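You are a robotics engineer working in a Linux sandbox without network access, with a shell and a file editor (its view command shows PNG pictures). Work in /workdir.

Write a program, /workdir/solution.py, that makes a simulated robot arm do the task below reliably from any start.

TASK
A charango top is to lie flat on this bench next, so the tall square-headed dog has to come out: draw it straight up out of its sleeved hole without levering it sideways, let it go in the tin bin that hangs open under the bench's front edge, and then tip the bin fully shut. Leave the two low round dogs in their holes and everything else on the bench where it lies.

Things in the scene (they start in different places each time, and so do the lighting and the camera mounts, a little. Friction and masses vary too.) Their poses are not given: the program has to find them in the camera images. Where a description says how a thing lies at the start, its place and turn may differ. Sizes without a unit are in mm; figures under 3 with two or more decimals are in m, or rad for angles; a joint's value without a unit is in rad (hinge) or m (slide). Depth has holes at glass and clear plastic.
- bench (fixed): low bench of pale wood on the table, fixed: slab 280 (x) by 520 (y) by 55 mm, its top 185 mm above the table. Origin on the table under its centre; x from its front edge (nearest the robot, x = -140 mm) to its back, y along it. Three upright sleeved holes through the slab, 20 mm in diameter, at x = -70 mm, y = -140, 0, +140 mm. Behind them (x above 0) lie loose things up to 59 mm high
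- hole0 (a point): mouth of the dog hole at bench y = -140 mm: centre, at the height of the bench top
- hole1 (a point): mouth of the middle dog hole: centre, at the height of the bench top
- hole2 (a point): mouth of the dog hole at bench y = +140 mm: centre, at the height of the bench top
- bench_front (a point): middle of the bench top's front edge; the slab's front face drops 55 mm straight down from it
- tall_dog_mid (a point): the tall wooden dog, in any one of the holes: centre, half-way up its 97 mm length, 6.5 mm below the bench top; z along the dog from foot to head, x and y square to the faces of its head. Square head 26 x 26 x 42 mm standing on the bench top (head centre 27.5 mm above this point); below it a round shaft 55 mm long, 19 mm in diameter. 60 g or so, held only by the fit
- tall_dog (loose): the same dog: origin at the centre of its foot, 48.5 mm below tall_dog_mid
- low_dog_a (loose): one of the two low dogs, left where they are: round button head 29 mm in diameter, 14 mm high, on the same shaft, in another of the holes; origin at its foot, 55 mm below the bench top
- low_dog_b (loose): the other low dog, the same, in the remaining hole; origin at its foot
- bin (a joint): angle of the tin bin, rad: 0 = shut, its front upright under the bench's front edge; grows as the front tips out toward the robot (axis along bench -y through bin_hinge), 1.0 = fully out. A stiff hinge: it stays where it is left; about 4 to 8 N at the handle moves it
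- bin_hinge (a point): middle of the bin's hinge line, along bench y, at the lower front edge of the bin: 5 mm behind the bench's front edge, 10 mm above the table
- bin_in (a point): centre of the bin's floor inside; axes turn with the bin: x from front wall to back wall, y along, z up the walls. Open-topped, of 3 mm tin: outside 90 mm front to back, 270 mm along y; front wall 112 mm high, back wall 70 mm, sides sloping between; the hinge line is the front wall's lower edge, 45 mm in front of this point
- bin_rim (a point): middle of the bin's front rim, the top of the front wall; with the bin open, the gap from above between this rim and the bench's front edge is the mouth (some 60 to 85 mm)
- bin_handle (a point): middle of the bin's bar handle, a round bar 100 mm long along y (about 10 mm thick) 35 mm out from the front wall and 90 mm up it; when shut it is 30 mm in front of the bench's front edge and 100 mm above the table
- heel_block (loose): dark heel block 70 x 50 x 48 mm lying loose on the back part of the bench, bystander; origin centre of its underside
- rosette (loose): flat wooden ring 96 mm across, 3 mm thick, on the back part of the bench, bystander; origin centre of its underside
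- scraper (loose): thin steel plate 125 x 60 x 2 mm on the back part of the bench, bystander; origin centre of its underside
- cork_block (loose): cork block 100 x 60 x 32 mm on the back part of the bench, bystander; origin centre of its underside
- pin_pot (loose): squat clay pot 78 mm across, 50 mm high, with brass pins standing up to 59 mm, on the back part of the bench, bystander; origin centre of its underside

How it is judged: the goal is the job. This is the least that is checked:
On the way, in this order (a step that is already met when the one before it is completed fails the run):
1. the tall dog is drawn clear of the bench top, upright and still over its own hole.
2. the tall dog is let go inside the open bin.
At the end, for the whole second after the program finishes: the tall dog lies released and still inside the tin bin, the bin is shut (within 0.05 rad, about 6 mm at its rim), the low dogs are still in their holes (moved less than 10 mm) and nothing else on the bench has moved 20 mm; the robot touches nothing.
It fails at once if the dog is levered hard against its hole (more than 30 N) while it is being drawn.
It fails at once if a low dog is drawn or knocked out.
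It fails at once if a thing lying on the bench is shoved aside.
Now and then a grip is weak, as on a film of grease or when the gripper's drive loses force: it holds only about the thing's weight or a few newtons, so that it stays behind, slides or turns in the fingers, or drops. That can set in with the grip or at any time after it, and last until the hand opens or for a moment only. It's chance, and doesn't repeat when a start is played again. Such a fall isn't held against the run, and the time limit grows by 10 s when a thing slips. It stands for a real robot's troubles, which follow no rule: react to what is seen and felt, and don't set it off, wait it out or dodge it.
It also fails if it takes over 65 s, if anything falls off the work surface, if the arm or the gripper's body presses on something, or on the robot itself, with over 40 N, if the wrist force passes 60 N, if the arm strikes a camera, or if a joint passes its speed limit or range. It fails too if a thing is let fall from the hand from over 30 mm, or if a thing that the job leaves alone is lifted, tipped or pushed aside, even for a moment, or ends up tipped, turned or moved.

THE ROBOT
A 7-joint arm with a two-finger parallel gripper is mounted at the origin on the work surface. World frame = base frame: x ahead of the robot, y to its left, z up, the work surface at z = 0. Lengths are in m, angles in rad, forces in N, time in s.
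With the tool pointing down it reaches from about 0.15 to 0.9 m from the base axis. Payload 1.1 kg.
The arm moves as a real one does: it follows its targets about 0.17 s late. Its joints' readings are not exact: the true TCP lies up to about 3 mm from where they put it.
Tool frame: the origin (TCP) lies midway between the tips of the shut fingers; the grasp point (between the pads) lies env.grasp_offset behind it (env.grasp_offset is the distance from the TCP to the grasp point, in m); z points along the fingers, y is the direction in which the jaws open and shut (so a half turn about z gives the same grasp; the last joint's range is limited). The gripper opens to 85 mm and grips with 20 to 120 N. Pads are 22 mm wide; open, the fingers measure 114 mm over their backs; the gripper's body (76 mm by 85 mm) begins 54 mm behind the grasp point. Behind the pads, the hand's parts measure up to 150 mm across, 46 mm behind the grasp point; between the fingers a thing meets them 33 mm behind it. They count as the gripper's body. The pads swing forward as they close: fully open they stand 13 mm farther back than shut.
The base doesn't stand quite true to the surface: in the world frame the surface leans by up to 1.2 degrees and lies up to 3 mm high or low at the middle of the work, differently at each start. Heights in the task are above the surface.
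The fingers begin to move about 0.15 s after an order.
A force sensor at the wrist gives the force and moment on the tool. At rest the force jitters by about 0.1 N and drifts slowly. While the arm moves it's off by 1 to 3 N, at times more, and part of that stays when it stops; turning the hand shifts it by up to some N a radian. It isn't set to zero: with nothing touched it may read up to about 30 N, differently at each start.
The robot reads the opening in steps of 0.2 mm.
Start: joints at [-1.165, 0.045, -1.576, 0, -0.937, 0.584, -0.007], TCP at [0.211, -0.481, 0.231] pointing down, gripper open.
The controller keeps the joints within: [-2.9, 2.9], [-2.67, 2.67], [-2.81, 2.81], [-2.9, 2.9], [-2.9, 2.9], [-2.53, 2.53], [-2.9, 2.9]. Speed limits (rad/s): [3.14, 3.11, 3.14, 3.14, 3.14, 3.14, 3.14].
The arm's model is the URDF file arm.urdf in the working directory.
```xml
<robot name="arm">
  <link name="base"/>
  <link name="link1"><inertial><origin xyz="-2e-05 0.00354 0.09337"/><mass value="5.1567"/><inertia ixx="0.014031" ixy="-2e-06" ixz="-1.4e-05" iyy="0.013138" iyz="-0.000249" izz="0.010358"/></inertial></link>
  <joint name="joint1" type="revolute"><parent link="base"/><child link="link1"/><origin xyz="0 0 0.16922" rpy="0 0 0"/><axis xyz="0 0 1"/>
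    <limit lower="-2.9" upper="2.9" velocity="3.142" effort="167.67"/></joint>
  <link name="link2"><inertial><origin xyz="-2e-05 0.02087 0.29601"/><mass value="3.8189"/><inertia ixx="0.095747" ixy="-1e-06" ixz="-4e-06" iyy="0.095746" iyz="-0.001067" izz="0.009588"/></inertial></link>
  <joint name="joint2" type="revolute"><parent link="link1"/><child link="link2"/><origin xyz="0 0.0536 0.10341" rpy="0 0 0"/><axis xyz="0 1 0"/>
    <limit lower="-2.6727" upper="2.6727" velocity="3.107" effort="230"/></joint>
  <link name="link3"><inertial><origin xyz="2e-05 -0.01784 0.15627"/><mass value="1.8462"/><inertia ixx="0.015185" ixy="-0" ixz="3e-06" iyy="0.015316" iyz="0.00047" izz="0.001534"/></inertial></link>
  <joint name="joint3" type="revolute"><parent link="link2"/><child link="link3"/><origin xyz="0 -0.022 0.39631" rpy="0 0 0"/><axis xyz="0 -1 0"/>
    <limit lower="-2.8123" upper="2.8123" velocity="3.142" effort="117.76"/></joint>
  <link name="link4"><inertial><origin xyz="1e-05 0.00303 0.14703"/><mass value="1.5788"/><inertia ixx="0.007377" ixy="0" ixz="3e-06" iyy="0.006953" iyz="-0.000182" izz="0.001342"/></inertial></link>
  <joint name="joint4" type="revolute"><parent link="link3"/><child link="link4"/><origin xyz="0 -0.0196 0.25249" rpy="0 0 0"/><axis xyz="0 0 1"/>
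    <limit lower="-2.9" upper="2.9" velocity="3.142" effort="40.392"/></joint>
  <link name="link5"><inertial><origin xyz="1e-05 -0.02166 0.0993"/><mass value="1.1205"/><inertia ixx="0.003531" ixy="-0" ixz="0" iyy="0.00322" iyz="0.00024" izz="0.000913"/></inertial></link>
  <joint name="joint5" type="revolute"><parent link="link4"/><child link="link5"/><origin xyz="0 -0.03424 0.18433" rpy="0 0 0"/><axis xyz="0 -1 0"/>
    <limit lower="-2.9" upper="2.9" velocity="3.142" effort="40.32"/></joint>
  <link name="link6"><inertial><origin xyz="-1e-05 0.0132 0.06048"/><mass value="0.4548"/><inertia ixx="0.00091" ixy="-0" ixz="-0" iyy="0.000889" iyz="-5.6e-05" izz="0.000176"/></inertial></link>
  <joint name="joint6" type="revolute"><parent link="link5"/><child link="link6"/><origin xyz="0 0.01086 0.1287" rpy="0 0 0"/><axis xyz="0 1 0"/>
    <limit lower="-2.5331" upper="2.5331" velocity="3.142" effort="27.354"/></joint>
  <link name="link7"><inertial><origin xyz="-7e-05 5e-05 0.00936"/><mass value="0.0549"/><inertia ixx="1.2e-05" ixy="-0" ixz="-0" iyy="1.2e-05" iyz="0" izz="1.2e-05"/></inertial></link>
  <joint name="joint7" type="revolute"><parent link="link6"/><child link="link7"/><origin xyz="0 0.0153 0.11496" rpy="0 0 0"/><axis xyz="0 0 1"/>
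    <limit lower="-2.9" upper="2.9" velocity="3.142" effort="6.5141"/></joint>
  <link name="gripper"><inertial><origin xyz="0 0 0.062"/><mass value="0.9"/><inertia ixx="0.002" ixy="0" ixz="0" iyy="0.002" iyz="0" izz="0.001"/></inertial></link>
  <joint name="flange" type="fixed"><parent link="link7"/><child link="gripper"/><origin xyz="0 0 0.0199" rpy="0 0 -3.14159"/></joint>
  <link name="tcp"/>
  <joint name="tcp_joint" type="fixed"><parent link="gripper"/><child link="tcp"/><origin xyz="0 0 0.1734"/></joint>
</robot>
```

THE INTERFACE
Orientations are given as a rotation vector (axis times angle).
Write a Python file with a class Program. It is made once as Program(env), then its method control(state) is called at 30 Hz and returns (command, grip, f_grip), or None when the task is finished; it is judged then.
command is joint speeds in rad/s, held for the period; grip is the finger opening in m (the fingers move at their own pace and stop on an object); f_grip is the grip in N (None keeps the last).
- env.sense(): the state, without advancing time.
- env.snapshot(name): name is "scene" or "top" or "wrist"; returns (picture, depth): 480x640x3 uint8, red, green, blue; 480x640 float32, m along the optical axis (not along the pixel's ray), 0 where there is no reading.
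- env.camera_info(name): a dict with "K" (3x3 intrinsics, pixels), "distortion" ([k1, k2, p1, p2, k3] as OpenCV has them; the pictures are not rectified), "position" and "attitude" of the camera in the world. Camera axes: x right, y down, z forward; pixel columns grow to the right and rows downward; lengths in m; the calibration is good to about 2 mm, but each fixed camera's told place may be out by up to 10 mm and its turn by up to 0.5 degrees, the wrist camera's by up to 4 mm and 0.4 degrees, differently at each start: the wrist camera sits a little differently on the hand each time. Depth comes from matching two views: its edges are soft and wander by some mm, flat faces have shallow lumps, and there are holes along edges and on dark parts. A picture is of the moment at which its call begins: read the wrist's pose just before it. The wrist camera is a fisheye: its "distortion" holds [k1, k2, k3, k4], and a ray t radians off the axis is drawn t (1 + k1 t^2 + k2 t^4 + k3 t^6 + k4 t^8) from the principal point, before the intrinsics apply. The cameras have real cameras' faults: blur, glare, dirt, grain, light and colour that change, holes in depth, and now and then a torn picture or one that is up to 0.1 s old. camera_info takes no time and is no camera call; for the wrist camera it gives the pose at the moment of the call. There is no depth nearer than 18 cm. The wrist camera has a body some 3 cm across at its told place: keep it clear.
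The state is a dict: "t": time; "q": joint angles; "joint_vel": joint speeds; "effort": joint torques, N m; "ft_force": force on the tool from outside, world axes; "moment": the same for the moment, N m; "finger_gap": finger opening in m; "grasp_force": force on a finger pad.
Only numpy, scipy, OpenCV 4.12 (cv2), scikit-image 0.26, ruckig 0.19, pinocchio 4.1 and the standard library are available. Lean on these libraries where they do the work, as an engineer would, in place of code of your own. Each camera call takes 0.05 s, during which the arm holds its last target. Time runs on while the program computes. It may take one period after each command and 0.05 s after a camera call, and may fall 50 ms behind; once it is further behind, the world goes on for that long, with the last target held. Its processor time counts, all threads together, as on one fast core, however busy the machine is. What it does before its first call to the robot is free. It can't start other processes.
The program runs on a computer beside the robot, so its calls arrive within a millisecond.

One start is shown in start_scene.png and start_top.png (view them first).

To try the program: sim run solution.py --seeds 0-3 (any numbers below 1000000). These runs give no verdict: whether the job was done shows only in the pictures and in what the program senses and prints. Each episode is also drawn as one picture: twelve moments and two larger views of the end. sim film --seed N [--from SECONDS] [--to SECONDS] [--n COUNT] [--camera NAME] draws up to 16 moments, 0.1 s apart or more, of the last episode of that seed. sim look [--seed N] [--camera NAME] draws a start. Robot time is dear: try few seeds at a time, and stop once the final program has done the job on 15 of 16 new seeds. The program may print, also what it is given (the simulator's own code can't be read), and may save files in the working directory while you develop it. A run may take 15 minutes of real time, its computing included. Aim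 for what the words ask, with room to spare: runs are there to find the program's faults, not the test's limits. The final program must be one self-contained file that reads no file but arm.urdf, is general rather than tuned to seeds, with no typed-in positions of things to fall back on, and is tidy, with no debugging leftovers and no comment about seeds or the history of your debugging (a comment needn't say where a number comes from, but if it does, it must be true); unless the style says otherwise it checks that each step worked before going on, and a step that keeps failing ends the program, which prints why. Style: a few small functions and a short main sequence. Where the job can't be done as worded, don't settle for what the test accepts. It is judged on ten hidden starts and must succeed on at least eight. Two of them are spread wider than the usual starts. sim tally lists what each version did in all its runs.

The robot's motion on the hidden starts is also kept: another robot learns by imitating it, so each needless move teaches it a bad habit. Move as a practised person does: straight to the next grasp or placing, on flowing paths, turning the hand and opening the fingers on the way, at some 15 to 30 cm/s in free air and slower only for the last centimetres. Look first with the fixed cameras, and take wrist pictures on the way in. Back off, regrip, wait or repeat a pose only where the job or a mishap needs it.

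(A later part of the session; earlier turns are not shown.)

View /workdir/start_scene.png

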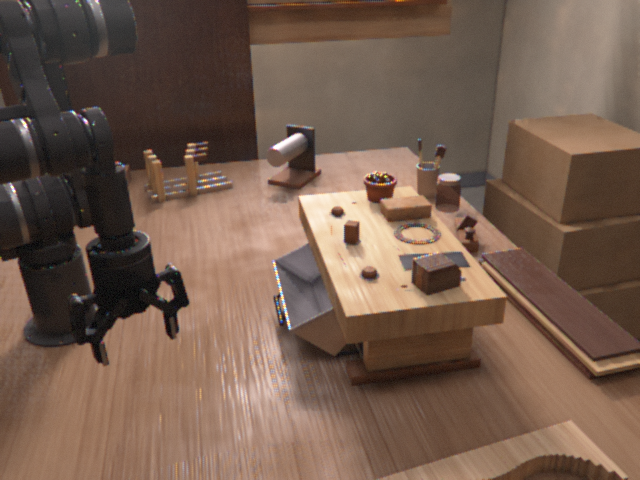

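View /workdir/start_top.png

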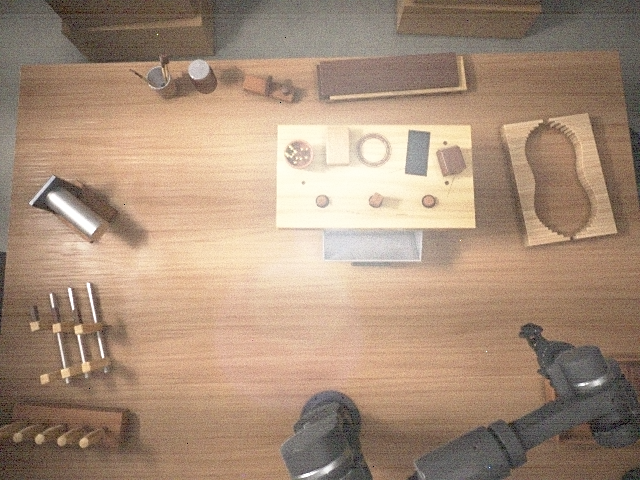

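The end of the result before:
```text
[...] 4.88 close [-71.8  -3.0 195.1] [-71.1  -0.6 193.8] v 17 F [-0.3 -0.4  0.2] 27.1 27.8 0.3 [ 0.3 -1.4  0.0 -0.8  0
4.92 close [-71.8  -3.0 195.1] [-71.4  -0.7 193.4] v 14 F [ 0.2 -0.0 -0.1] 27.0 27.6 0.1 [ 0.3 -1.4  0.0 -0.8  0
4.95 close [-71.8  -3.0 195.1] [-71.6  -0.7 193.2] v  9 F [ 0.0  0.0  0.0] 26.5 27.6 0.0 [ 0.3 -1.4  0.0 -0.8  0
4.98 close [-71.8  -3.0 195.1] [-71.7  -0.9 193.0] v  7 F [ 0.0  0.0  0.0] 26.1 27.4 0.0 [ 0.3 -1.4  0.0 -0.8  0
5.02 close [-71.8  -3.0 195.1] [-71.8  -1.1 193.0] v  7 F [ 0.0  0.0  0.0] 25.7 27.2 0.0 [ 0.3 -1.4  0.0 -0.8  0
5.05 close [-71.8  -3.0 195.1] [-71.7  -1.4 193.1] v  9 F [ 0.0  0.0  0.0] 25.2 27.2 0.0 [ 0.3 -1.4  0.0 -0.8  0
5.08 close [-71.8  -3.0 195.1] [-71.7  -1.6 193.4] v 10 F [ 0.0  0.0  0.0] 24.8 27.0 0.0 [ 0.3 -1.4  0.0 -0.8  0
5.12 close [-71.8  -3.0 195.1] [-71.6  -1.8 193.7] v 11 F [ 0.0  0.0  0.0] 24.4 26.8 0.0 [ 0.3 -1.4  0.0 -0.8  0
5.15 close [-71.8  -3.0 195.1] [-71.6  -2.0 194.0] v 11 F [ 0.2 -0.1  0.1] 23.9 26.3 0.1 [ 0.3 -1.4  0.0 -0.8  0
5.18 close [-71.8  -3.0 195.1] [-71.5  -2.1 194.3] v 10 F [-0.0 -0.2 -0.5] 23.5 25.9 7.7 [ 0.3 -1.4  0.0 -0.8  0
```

```bash
cd /workdir; sim run solution.py --seeds 100-115 | tee dev/final.txt | grep -v "printed:"; sim tally | tail -25
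```

```text
seed 100: ran (13.12 s, 0.23 s of it while the program computed)
  peaks (forces smoothed over 0.04 s; joint_speed as a share of its limit): {'wrist_N': 22.57, 'joint_speed': 0.35}
    The dog is in the bin and the bin is shut.
seed 101: ran (13.67 s, 0.26 s of it while the program computed)
  peaks (forces smoothed over 0.04 s; joint_speed as a share of its limit): {'wrist_N': 23.99, 'joint_speed': 0.36}
    The dog is in the bin and the bin is shut.
seed 102: ran (12.52 s, 0.2 s of it while the program computed)
  peaks (forces smoothed over 0.04 s; joint_speed as a share of its limit): {'wrist_N': 18.48, 'joint_speed': 0.36}
    The dog is in the bin and the bin is shut.
seed 103: ran (14.15 s, 0.17 s of it while the program computed)
  peaks (forces smoothed over 0.04 s; joint_speed as a share of its limit): {'wrist_N': 24.59, 'joint_speed': 0.33}
    The dog is in the bin and the bin is shut.
seed 104: ran (13.14 s, 0.06 s of it while the program computed)
  peaks (forces smoothed over 0.04 s; joint_speed as a share of its limit): {'wrist_N': 24.01, 'joint_speed': 0.34}
    The dog is in the bin and the bin is shut.
seed 105: ran (14.3 s, 0.05 s of it while the program computed)
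  peaks (forces smoothed over 0.04 s; joint_speed as a share of its limit): {'wrist_N': 21.13, 'joint_speed': 0.34}
    The dog is in the bin and the bin is shut.
seed 106: ran (12.71 s, 0.14 s of it while the program computed)
  peaks (forces smoothed over 0.04 s; joint_speed as a share of its limit): {'wrist_N': 18.55, 'joint_speed': 0.41}
    The dog is in the bin and the bin is shut.
seed 107: ran (13.47 s, 0.19 s of it while the program computed)
  peaks (forces smoothed over 0.04 s; joint_speed as a share of its limit): {'wrist_N': 18.21, 'joint_speed': 0.32}
    The dog is in the bin and the bin is shut.
seed 108: ran (13.45 s, 0.13 s of it while the program computed)
  peaks (forces smoothed over 0.04 s; joint_speed as a share of its limit): {'wrist_N': 18.23, 'joint_speed': 0.44}
    The dog is in the bin and the bin is shut.
seed 109: ran (14.7 s, 0.05 s of it while the program computed)
  peaks (forces smoothed over 0.04 s; joint_speed as a share of its limit): {'wrist_N': 19.21, 'joint_speed': 0.34}
    The dog is in the bin and the bin is shut.
seed 110: ran (13.32 s, 0.11 s of it while the program computed)
  peaks (forces smoothed over 0.04 s; joint_speed as a share of its limit): {'wrist_N': 20.06, 'joint_speed': 0.41}
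    The dog is in the bin and the bin is shut.
seed 111: ran (13.31 s, 0.16 s of it while the program computed)
  peaks (forces smoothed over 0.04 s; joint_speed as a share of its limit): {'wrist_N': 22.19, 'joint_speed': 0.34}
    The dog is in the bin and the bin is shut.
seed 112: ran (13.17 s, 0.05 s of it while the program computed)
  peaks (forces smoothed over 0.04 s; joint_speed as a share of its limit): {'wrist_N': 20.02, 'joint_speed': 0.33}
    The dog is in the bin and the bin is shut.
seed 113: ran (12.9 s, 0.12 s of it while the program computed)
  peaks (forces smoothed over 0.04 s; joint_speed as a share of its limit): {'wrist_N': 22.67, 'joint_speed': 0.41}
    The dog is in the bin and the bin is shut.
seed 114: ran (13.11 s, 0.12 s of it while the program computed)
  peaks (forces smoothed over 0.04 s; joint_speed as a share of its limit): {'wrist_N': 18.41, 'joint_speed': 0.5}
    The dog is in the bin and the bin is shut.
seed 115: ran (13.63 s, 0.28 s of it while the program computed)
  peaks (forces smoothed over 0.04 s; joint_speed as a share of its limit): {'wrist_N': 20.0, 'joint_speed': 0.32}
    The dog is in the bin and the bin is shut.
seed 100 drawn, picture: /workdir/pics/film_56_100.png
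seed 101 drawn, picture: /workdir/pics/film_56_101.png
seed 102 drawn, picture: /workdir/pics/film_56_102.png
seed 103 drawn, picture: /workdir/pics/film_56_103.png
seed 104 drawn, picture: /workdir/pics/film_56_104.png
seed 105 drawn, picture: /workdir/pics/film_56_105.png
seed 106 drawn, picture: /workdir/pics/film_56_106.png
seed 107 drawn, picture: /workdir/pics/film_56_107.png
seed 108 drawn, picture: /workdir/pics/film_56_108.png
seed 109 drawn, picture: /workdir/pics/film_56_109.png
seed 110 drawn, picture: /workdir/pics/film_56_110.png
seed 111 drawn, picture: /workdir/pics/film_56_111.png
seed 112 drawn, picture: /workdir/pics/film_56_112.png
seed 113 drawn, picture: /workdir/pics/film_56_113.png
seed 114 drawn, picture: /workdir/pics/film_56_114.png
seed 115 drawn, picture: /workdir/pics/film_56_115.png
16 run
versions 1-3: 12 runs
version 4, dev/run_a.py: 2 runs, on seeds 0-1; peak wrist force 50 N, highest fall 6 mm, largest shift of a thing to be left alone 0 mm
version 5, dev/run_b.py: 8 runs, on seeds 2-9; peak wrist force 22 N, highest fall 11 mm, largest shift of a thing to be left alone 0 mm
version 6, dev/run_c.py: 8 runs, on seeds 10-17; peak wrist force 26 N, highest fall 4 mm, largest shift of a thing to be left alone 0 mm
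version 7, dev/run_f1.py: 1 runs, on seeds 20; peak wrist force 20 N, highest fall 6 mm, largest shift of a thing to be left alone 0 mm
version 8, dev/run_f2.py: 1 runs, on seeds 21; peak wrist force 17 N, highest fall 44 mm, largest shift of a thing to be left alone 0 mm
version 9, dev/run_f3.py: 2 runs, on seeds 22-23; peak wrist force 25 N, highest fall 172 mm, largest shift of a thing to be left alone 0 mm
version 10, dev/run_f4.py: 1 runs, on seeds 24; peak wrist force 19 N, highest fall 76 mm, largest shift of a thing to be left alone 0 mm
version 11, dev/run_g2.py: 1 runs, on seeds 21; peak wrist force 18 N, highest fall 40 mm, largest shift of a thing to be left alone 0 mm
version 12, dev/run_g3.py: 2 runs, on seeds 24-25; peak wrist force 20 N, highest fall 215 mm, largest shift of a thing to be left alone 0 mm
version 13, dev/run_g4.py: 1 runs, on seeds 26; peak wrist force 24 N, highest fall 31 mm, largest shift of a thing to be left alone 0 mm
version 14, dev/run_d.py: 1 runs, on seeds 15; peak wrist force 24 N, highest fall 2 mm, largest shift of a thing to be left alone 0 mm
version 15, solution.py as it stands: 16 runs, on seeds 100-115; peak wrist force 25 N, highest fall 4 mm, largest shift of a thing to be left alone 0 mm
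```

```bash
cd /workdir; python - <<'E'
import cv2,numpy as np
r=[];t=[]
for s in range(100,116):
    im=cv2.imread(f'pics/film_56_{s}.png')
    a=im[740:960,80:560].copy(); cv2.putText(a,str(s),(5,20),0,.7,(0,255,255),2); r.append(a)
    t.append(im[750:1000,740:1120])
cv2.imwrite('dev/a.png',np.vstack([np.hstack(r[i:i+4]) for i in range(0,16,4)]))
cv2.imwrite('dev/b.png',np.vstack([np.hstack(t[i:i+4]) for i in range(0,16,4)]))
E
sim film --seed 109 --from 7.5 --to 14 --n 16 --camera wrist; python -m pyflakes solution.py 2>/dev/null; awk 'length>110' solution.py; wc -l solution.py
```

View /workdir/dev/a.png

View /workdir/dev/b.png

```text
picture: /workdir/pics/part_2_109.png
450 solution.py
```

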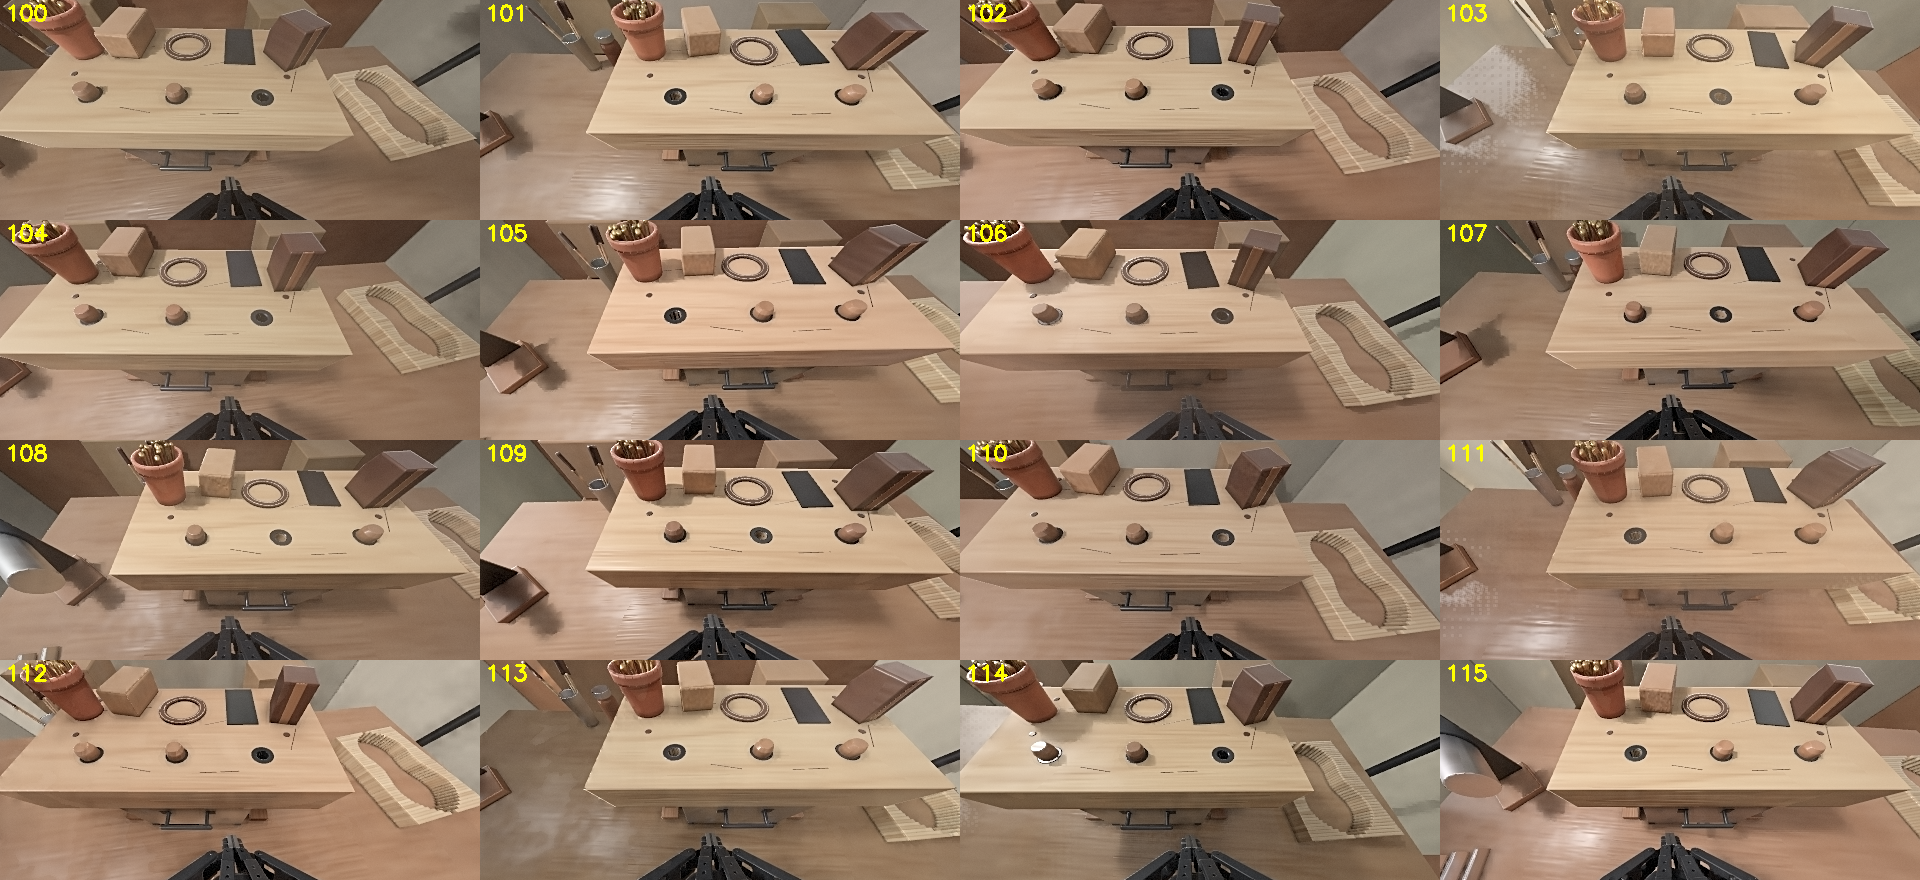

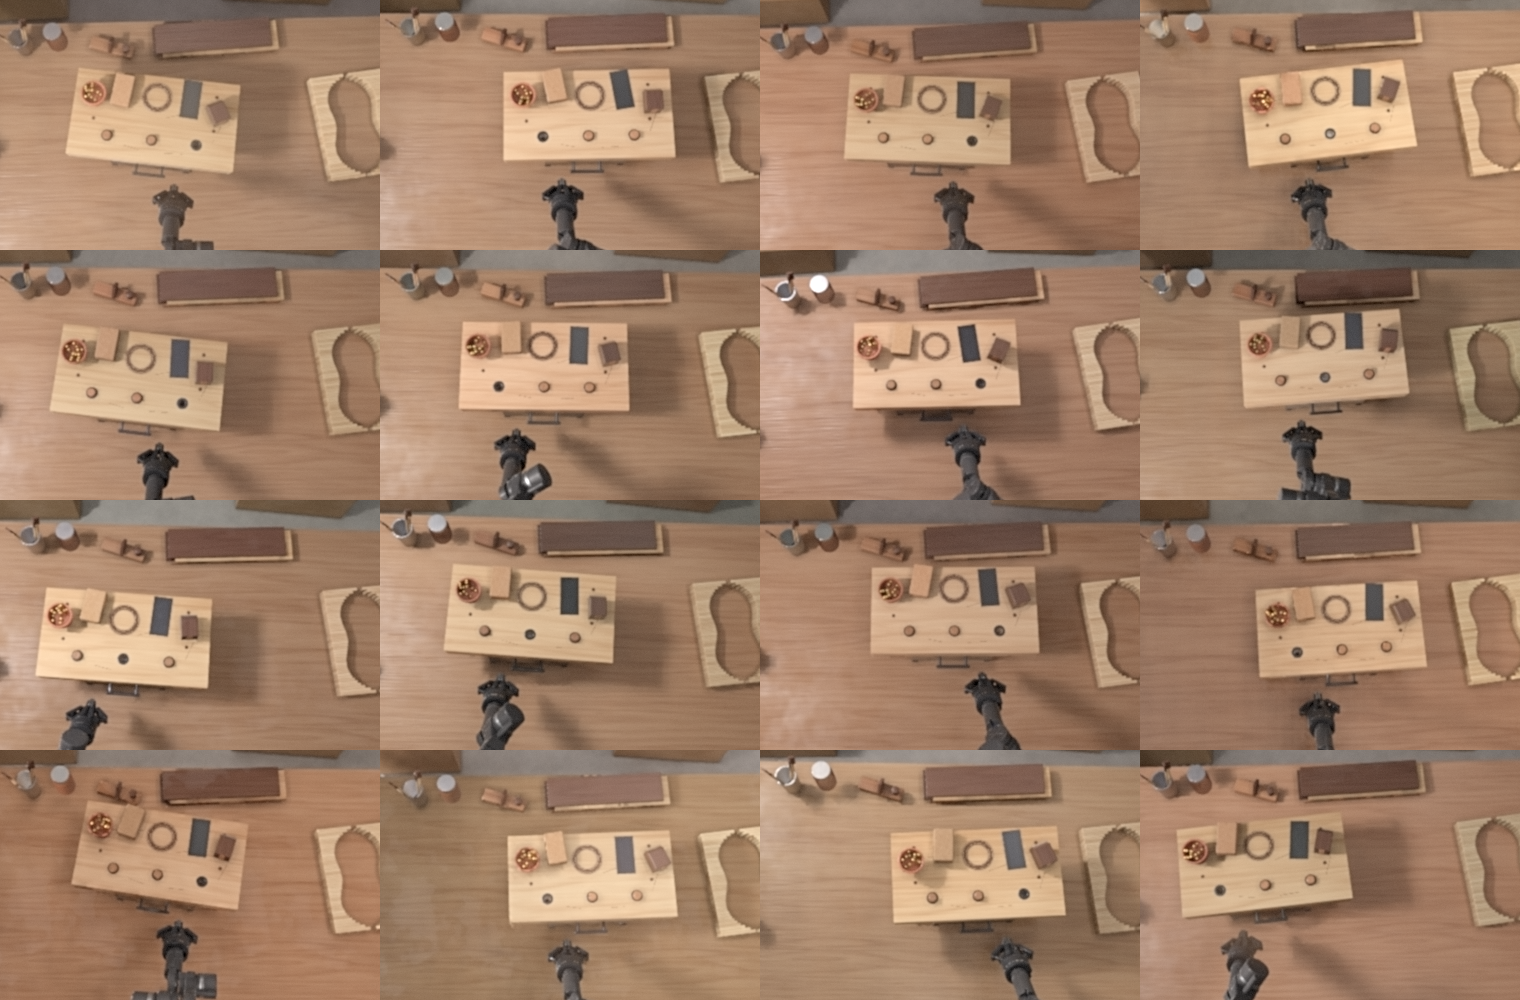

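View /workdir/pics/part_2_109.png

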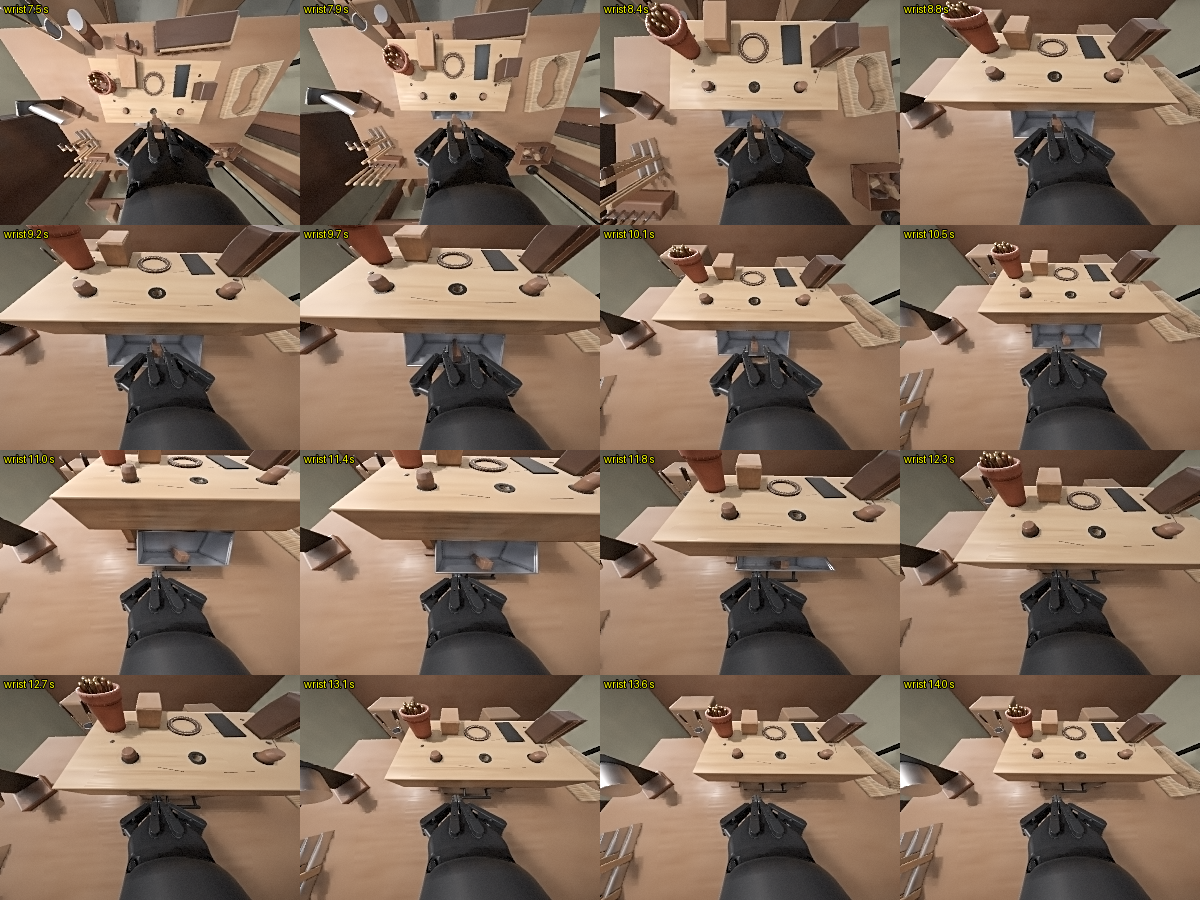

